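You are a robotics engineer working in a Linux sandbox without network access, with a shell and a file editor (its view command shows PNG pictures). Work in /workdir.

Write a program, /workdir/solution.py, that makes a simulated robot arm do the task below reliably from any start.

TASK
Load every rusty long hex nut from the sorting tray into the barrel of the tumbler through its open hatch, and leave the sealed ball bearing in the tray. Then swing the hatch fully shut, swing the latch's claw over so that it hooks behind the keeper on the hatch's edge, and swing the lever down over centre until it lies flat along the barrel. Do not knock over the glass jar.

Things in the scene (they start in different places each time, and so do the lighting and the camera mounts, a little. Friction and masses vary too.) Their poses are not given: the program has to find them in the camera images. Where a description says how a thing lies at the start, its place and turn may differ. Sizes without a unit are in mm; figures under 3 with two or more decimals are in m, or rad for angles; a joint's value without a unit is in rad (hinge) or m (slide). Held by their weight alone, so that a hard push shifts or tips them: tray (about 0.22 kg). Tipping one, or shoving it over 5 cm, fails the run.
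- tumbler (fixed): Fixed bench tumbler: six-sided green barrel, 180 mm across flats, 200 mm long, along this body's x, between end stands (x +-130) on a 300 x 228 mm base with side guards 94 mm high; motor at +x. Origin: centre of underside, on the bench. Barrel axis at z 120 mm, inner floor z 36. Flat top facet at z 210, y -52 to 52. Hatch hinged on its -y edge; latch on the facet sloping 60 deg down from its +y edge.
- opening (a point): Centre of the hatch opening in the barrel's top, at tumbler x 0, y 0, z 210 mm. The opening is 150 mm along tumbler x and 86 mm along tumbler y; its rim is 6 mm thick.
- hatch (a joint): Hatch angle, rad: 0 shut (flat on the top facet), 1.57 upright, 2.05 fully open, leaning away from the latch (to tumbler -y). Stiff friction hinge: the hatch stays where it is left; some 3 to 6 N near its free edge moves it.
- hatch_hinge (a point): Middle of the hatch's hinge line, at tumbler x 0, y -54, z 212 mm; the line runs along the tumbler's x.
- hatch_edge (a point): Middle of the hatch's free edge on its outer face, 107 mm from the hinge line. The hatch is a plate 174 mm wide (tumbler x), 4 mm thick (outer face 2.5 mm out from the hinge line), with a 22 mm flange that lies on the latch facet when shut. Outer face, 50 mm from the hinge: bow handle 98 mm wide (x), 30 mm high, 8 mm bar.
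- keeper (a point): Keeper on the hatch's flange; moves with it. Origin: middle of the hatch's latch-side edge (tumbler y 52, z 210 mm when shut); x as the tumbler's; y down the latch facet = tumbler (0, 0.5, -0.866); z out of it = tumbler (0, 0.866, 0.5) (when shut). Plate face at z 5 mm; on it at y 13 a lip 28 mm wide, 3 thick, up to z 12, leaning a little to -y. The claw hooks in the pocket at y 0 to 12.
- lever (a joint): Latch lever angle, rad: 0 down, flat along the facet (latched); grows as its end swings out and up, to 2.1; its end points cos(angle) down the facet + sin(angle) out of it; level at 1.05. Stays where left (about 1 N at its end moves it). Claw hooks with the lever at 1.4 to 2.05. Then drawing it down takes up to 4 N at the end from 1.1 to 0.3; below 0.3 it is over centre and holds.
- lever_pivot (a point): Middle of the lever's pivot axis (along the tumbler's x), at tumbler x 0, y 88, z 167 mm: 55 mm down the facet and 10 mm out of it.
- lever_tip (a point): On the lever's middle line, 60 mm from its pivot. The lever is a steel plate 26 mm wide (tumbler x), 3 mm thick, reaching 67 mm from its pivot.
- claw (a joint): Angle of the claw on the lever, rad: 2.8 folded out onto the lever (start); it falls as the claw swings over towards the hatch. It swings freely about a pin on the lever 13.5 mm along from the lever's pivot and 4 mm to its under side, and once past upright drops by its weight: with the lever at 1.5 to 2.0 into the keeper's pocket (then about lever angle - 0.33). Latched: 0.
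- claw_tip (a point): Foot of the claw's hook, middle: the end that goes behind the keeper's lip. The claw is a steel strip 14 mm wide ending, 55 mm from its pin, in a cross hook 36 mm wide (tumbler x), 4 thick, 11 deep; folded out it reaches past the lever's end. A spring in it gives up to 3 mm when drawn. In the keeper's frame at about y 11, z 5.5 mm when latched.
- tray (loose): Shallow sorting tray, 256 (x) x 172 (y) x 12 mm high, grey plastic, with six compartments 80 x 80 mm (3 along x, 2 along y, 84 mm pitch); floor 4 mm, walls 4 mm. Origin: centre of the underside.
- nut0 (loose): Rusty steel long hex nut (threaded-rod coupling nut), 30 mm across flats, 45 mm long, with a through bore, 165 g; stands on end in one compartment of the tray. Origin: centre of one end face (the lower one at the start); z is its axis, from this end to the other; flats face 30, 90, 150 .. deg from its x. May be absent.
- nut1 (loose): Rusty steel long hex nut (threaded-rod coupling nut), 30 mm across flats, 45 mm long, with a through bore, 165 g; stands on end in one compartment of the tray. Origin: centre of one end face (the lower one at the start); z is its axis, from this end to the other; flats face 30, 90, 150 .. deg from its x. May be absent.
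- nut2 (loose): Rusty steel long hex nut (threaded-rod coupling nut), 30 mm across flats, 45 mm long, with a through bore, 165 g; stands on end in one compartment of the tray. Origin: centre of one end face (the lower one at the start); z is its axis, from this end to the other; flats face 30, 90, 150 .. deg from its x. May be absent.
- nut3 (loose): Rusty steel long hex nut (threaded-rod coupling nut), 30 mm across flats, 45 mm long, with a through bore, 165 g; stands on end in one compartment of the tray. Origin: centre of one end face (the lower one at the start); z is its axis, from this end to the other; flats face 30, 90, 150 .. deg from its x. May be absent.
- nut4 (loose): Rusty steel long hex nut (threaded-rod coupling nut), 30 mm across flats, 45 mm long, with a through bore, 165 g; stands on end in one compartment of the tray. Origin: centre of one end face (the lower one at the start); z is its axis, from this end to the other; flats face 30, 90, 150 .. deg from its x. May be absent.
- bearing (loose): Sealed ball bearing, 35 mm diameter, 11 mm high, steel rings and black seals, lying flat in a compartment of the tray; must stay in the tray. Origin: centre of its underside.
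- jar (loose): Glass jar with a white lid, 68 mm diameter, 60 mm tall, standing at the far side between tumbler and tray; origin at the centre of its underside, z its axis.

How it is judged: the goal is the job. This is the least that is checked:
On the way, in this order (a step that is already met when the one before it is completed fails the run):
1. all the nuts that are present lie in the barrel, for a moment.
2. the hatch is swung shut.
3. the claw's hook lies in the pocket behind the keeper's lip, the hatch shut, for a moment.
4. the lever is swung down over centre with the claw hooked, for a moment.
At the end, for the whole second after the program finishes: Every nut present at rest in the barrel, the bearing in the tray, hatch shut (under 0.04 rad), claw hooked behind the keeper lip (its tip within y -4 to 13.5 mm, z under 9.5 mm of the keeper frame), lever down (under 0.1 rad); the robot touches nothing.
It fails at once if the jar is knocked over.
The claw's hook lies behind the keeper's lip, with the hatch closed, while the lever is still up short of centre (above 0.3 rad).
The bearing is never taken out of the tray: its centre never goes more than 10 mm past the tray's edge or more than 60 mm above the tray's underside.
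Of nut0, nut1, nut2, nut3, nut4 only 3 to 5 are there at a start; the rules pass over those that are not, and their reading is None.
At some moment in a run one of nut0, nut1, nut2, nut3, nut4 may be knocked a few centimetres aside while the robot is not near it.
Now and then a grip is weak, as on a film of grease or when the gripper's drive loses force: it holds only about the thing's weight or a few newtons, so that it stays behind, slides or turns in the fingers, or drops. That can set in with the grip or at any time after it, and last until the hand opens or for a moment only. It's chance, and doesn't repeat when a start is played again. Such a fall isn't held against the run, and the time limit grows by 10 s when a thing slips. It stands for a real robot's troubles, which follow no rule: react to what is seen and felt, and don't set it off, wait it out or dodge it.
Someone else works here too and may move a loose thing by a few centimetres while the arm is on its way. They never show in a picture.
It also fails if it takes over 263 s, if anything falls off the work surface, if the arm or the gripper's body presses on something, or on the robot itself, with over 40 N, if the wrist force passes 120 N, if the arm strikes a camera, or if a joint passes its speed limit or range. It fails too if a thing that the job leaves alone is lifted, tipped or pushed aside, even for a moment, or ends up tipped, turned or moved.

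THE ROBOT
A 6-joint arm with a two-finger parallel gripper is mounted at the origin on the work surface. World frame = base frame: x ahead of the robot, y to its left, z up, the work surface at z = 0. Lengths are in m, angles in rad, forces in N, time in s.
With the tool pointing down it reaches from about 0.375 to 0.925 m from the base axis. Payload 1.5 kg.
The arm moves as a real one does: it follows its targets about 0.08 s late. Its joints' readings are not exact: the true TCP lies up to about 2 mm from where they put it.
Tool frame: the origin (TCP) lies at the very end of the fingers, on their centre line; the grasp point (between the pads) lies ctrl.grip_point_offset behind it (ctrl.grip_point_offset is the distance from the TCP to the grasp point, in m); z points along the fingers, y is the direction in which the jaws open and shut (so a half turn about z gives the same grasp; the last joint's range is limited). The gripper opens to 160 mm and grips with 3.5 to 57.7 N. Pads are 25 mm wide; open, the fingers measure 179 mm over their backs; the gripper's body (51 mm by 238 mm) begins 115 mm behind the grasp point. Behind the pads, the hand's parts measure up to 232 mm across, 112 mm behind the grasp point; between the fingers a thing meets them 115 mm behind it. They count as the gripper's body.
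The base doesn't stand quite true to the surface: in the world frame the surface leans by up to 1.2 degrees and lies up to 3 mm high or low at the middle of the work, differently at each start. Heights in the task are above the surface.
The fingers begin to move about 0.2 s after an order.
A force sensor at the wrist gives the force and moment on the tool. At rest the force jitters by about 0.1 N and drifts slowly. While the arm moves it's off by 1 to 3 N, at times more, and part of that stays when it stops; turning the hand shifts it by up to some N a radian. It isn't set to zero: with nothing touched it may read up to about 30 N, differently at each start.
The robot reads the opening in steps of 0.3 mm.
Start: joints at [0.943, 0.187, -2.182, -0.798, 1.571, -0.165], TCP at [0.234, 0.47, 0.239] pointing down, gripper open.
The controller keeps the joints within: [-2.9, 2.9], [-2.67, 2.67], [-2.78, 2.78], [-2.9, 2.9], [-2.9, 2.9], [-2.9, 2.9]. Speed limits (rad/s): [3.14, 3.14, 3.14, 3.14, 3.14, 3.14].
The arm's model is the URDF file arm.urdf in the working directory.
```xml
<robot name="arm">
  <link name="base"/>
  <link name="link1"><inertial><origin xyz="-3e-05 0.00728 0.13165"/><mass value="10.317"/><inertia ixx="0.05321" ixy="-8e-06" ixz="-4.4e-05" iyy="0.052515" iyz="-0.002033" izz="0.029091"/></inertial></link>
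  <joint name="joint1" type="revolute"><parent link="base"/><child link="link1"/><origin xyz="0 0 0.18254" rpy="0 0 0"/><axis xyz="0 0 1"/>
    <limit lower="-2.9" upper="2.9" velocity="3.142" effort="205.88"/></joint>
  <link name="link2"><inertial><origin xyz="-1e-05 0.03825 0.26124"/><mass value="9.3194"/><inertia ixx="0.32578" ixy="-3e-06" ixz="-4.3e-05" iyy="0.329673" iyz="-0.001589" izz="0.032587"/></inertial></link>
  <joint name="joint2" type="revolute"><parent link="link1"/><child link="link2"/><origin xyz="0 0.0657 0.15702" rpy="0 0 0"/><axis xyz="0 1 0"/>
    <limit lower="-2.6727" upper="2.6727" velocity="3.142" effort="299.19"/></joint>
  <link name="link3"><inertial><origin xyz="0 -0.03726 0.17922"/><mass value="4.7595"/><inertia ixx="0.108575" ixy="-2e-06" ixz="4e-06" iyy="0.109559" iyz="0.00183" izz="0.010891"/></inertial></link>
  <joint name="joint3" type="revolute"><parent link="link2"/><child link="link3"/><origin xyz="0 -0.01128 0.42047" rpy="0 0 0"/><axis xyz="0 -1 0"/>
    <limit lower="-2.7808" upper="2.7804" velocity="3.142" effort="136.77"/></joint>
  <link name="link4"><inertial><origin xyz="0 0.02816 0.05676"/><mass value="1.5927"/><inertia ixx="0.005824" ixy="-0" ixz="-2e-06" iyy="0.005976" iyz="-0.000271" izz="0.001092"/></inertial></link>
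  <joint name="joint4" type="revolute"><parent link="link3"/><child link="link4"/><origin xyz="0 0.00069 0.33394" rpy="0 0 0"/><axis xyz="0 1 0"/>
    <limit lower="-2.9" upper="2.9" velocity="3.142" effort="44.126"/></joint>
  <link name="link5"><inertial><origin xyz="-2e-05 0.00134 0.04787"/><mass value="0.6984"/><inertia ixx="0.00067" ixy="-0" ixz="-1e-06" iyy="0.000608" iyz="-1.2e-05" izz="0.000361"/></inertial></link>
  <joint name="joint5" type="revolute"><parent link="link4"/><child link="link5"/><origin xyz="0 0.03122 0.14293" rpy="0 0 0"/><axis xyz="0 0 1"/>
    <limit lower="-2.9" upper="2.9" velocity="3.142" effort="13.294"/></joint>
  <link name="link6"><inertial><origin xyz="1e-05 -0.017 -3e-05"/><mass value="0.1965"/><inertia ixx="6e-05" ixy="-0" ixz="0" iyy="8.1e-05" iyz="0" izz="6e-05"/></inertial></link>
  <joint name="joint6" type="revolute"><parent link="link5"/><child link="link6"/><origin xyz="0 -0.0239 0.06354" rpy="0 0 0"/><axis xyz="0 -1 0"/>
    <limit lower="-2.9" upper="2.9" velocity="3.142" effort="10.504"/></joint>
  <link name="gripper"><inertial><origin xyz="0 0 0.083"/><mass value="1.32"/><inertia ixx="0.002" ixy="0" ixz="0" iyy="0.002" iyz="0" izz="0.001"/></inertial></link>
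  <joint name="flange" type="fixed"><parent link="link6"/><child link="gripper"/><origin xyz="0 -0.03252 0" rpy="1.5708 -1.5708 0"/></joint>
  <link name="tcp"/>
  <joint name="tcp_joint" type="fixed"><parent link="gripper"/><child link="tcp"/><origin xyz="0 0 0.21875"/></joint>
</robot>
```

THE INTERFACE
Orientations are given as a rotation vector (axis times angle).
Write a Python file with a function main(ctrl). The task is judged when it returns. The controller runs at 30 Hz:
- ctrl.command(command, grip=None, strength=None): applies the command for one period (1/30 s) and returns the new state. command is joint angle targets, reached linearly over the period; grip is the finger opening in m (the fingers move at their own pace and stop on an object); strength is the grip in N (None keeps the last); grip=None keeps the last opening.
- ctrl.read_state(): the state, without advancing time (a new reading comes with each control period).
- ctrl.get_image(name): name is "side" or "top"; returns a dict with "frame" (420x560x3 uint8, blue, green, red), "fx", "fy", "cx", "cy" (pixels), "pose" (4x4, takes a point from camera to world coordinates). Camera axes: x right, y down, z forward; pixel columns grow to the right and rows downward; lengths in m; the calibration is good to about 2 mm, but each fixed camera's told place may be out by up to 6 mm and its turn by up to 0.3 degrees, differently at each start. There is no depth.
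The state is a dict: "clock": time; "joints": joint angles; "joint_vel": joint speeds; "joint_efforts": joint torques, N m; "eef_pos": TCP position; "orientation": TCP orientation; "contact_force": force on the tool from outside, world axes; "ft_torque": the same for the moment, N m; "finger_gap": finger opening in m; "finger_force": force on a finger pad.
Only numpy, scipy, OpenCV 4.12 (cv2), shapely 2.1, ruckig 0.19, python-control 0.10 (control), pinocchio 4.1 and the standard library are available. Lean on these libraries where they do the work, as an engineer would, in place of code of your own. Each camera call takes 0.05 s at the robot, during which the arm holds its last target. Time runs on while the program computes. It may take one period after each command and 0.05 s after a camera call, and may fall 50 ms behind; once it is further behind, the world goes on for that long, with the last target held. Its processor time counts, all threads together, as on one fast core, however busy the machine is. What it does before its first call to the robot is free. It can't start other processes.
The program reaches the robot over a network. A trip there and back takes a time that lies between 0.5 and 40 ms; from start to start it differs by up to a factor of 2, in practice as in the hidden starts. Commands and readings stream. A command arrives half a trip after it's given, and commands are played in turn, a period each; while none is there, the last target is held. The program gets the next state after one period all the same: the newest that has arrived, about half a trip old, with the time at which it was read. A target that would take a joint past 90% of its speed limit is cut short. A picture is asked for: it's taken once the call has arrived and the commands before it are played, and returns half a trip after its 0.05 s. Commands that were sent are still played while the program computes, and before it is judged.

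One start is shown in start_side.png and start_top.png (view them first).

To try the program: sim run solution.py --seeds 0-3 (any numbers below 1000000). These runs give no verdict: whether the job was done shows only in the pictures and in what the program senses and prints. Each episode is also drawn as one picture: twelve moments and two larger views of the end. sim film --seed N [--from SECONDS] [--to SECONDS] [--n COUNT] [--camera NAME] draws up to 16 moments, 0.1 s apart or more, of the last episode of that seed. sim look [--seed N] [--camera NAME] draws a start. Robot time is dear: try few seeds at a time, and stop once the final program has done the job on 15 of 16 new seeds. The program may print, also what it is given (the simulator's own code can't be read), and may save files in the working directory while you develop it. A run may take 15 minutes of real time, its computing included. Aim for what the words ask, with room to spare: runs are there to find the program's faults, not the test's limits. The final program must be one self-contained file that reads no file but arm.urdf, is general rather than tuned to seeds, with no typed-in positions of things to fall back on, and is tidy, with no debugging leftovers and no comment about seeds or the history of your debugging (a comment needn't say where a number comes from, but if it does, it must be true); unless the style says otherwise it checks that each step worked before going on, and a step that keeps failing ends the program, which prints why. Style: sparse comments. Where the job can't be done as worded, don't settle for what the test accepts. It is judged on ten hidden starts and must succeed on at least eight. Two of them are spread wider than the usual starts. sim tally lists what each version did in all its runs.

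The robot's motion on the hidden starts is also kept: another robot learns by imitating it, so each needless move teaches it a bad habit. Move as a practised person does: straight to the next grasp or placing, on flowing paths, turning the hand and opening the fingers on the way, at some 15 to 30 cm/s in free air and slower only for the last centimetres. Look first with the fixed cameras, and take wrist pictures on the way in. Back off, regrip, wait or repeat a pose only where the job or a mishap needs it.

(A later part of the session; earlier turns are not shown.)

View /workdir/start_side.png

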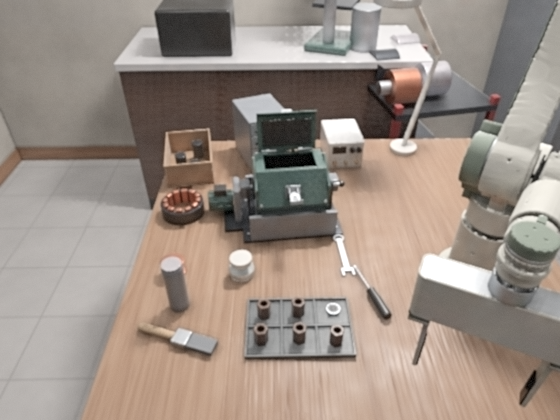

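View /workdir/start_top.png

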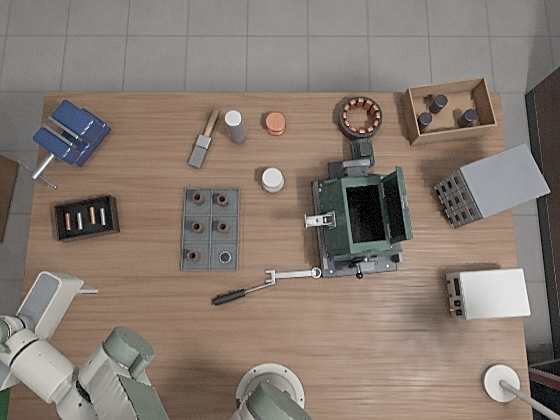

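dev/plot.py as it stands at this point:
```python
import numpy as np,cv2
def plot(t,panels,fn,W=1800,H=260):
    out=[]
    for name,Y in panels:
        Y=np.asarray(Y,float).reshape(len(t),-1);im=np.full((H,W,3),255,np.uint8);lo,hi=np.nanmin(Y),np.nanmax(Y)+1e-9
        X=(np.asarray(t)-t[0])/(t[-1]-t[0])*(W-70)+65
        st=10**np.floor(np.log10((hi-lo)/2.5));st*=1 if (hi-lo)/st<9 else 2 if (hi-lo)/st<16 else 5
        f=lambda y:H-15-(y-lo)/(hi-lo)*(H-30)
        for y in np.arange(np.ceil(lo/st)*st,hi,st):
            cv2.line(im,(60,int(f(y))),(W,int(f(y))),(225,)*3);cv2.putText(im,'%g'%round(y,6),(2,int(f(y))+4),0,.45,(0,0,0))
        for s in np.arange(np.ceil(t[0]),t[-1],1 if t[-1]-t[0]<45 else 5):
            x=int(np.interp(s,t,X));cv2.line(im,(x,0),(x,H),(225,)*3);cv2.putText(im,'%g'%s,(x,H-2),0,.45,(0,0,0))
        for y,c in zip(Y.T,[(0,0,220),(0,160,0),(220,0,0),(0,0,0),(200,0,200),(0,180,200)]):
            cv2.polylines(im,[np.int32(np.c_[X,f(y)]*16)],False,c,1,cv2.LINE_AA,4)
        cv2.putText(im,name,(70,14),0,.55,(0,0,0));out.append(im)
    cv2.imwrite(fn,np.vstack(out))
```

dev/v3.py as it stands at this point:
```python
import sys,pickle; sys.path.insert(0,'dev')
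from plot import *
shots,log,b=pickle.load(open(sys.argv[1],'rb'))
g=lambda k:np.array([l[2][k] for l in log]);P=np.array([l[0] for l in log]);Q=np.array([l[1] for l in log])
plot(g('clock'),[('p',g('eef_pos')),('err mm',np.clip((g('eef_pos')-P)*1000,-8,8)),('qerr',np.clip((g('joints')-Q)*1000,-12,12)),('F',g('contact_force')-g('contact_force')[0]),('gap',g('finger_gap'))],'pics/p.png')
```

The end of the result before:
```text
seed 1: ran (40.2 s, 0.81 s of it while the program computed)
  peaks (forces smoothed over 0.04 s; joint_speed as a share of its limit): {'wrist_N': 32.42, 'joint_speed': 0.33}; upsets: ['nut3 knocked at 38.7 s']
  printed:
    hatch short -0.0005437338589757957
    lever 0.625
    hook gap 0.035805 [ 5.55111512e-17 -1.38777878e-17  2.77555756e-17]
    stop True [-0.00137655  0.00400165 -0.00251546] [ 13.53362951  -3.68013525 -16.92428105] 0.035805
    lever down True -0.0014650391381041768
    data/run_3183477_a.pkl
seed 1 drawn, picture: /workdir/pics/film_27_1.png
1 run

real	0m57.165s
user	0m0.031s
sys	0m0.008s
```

```bash
cd /workdir; cat > dev/v3.py <<'E'
import sys,pickle; sys.path.insert(0,'dev')
from plot import *
log,shots,x=pickle.load(open(sys.argv[1],'rb'))
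t=np.array([l[2]['clock'] for l in log]);a,b=(float(v) for v in sys.argv[2:4]) if len(sys.argv)>2 else (0,999)
if a<0:a+=t[-1]
log=[l for l in log if a<=l[2]['clock']<=b]
g=lambda k:np.array([l[2][k] for l in log]);t=g('clock');P=g('eef_pos')
v=np.linalg.norm(np.diff(P,axis=0,prepend=P[:1]),axis=1)/np.maximum(np.diff(t,prepend=t[0]-1),1/30)
plot(t,[('p',(P-np.median(P,0))*1000),('speed',v),('F',g('contact_force')-np.median(g('contact_force'),0)),('gap,ff',np.c_[np.minimum(g('finger_gap')*1000,70),g('finger_force')])],'pics/p.png',H=300)
E
python dev/v3.py data/run_3183477_a.pkl; cp pics/p.png pics/p0.png; python dev/v3.py data/run_3183477_a.pkl -15 99; sim film --seed 1 --from 30 --to 40 --n 16
```

View /workdir/pics/film_27_1.png

View /workdir/pics/p0.png

View /workdir/pics/p.png

```text
picture: /workdir/pics/part_0_1.png
```

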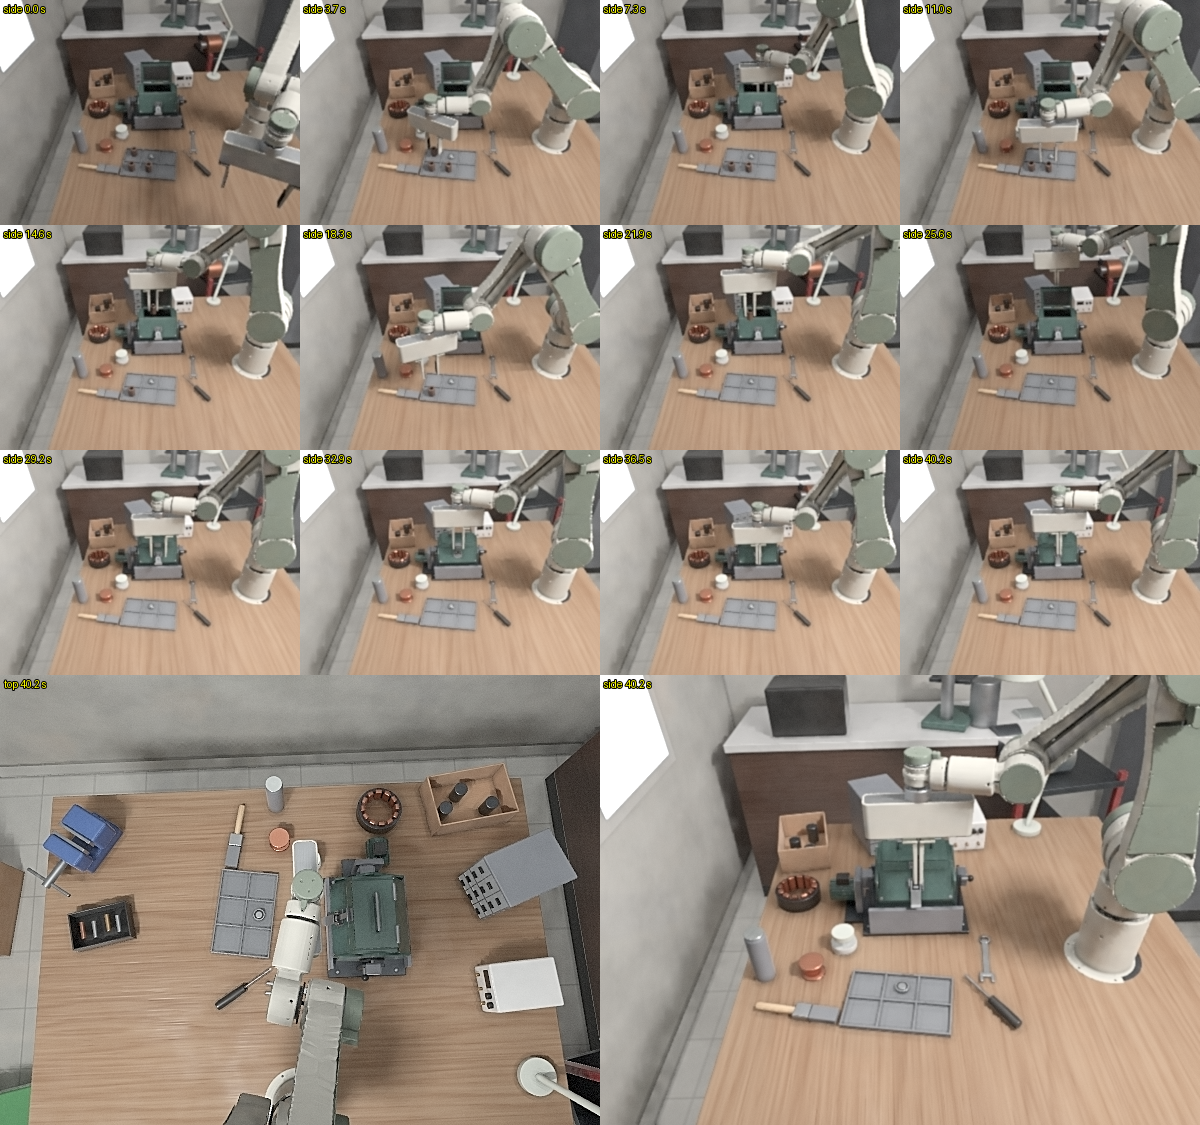

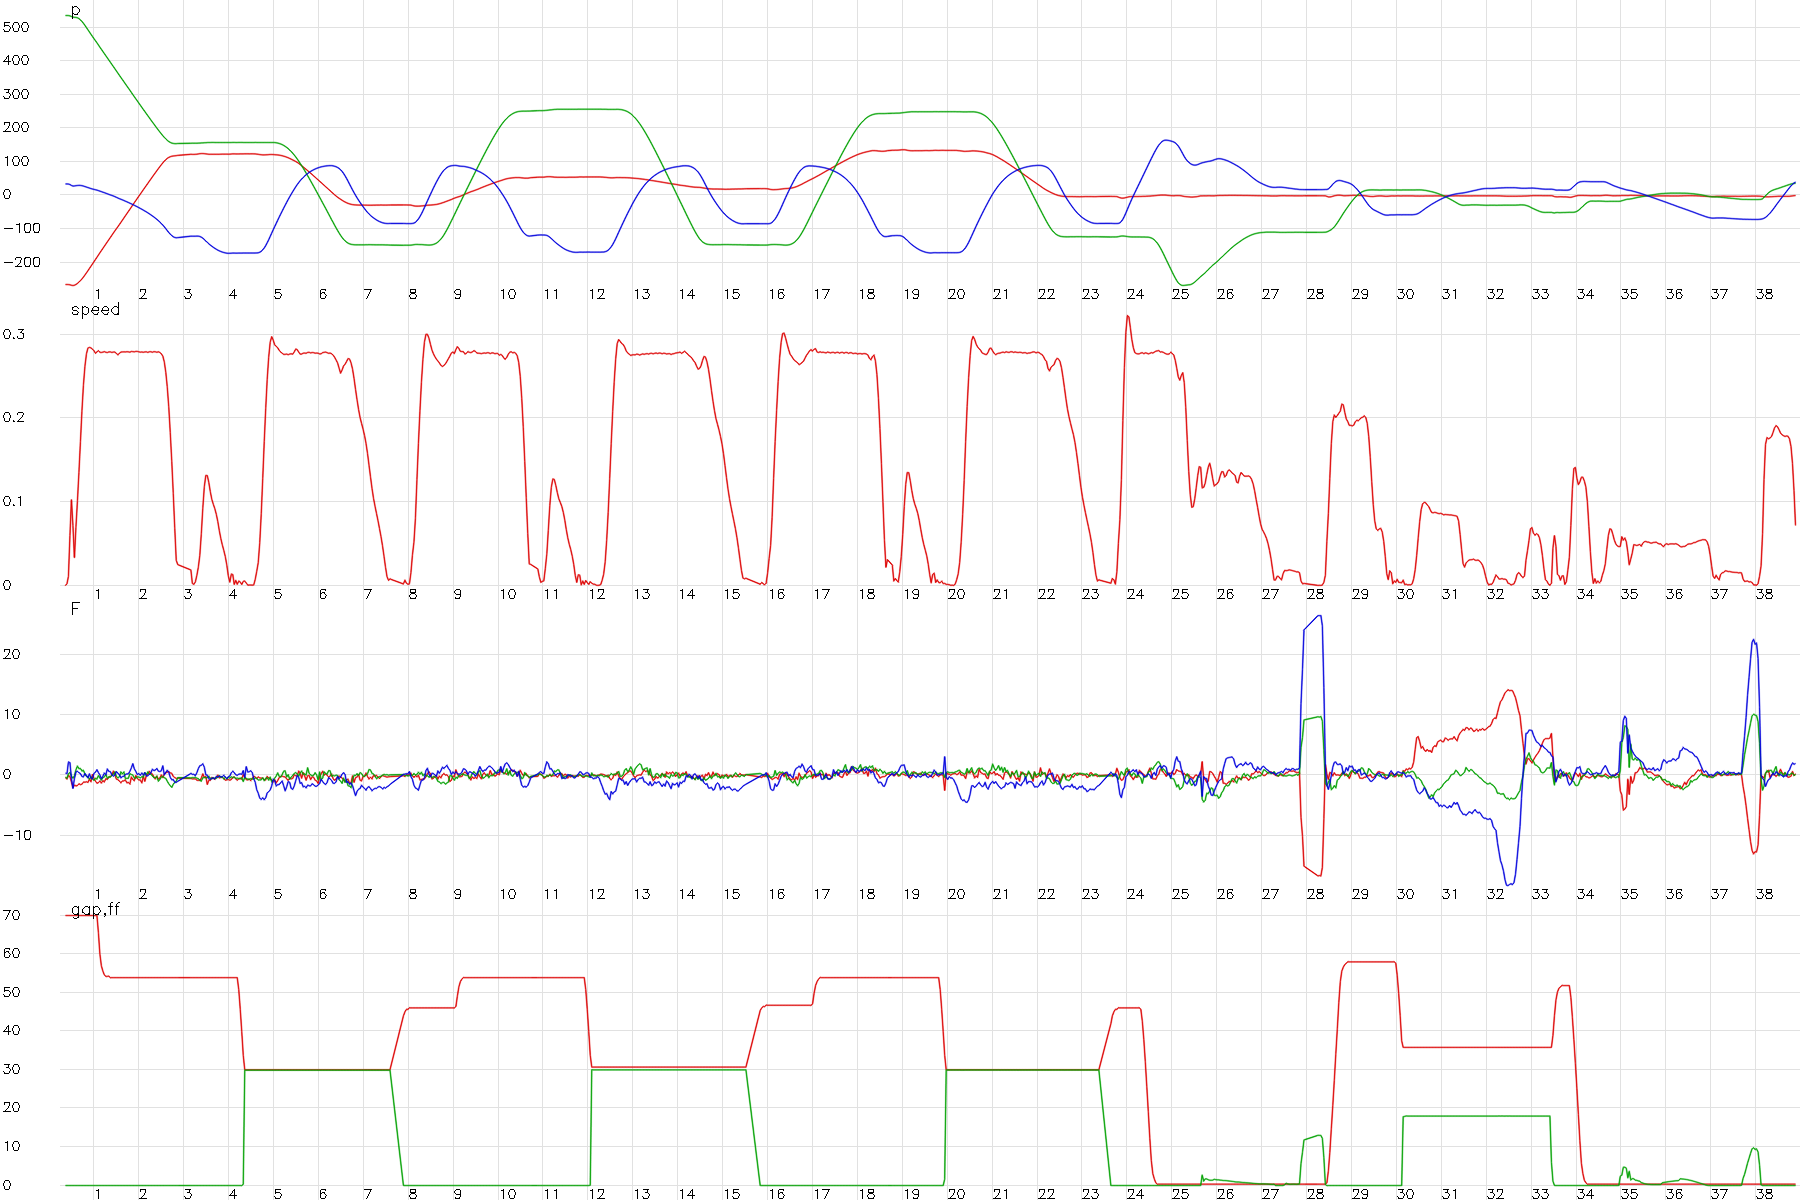

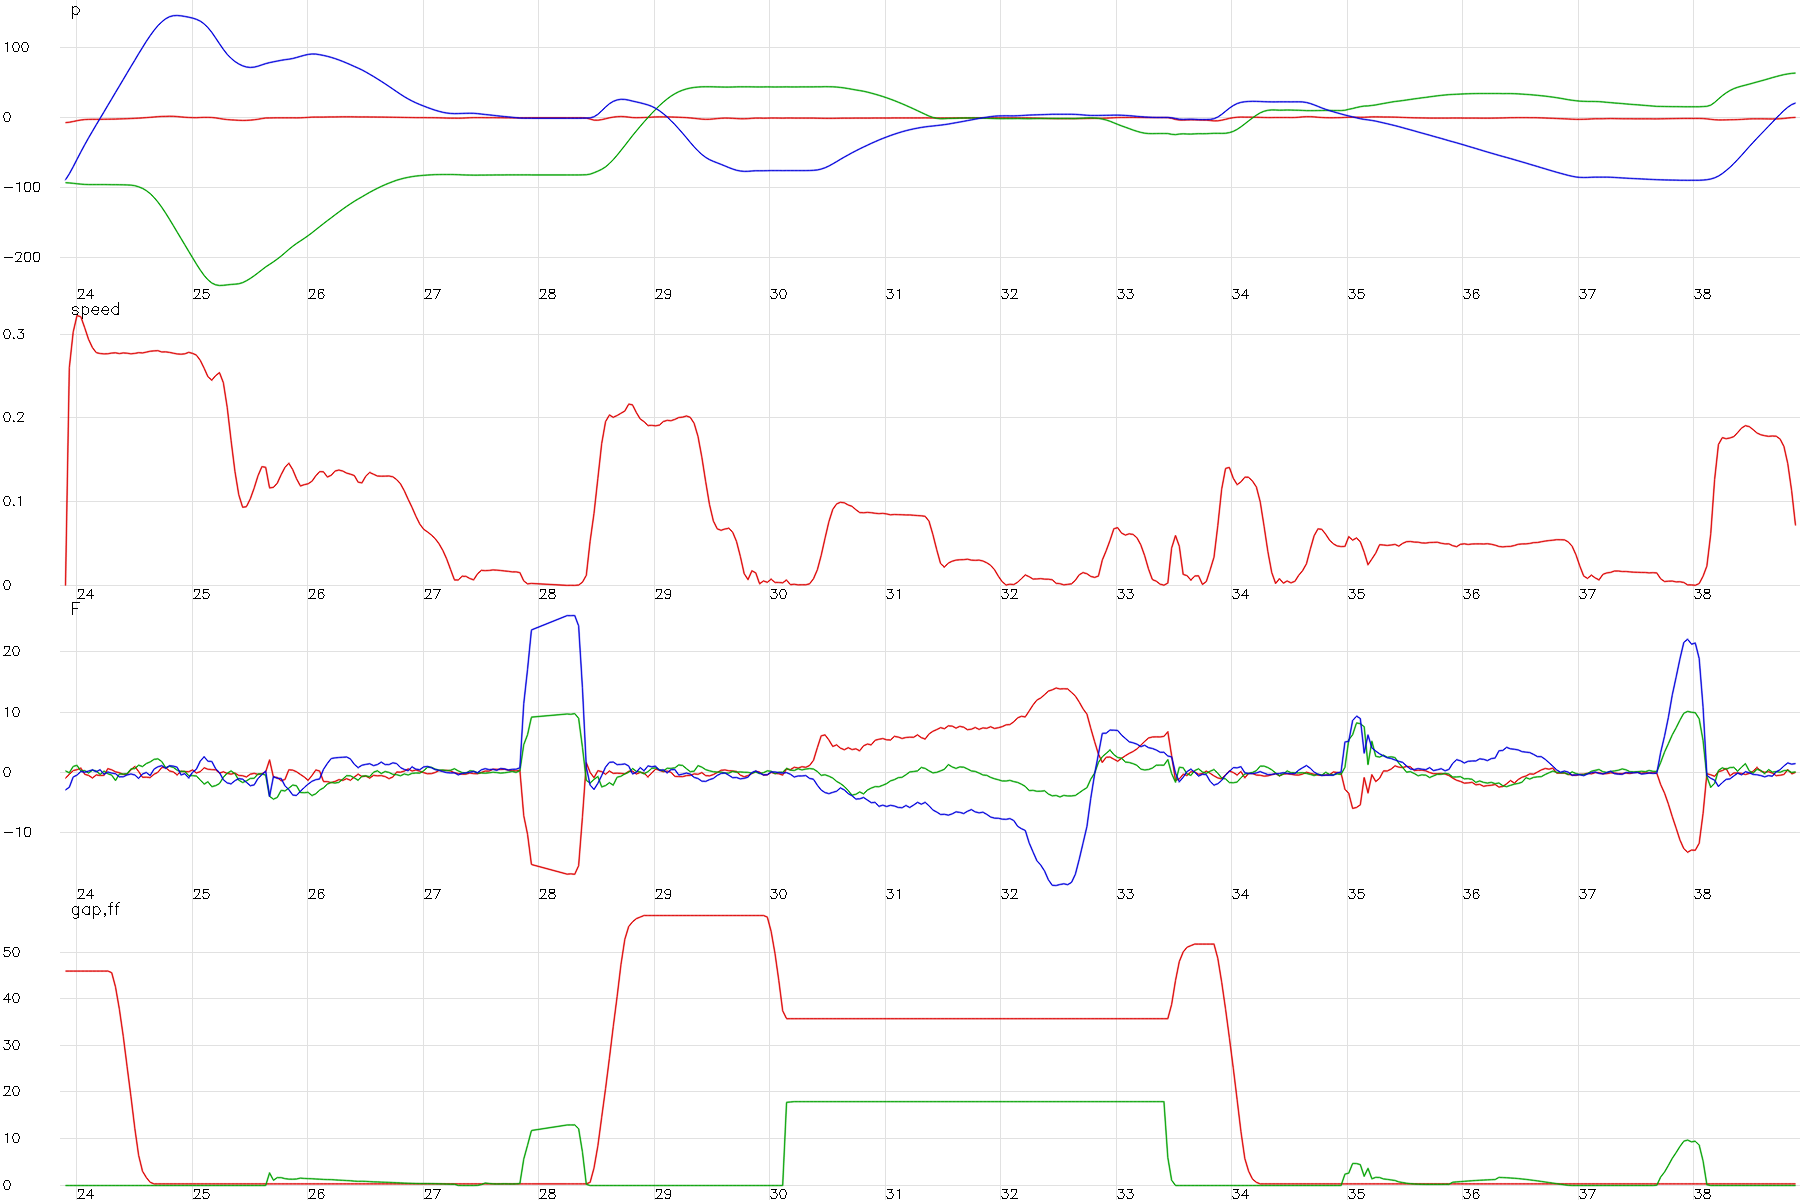

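View /workdir/pics/part_0_1.png

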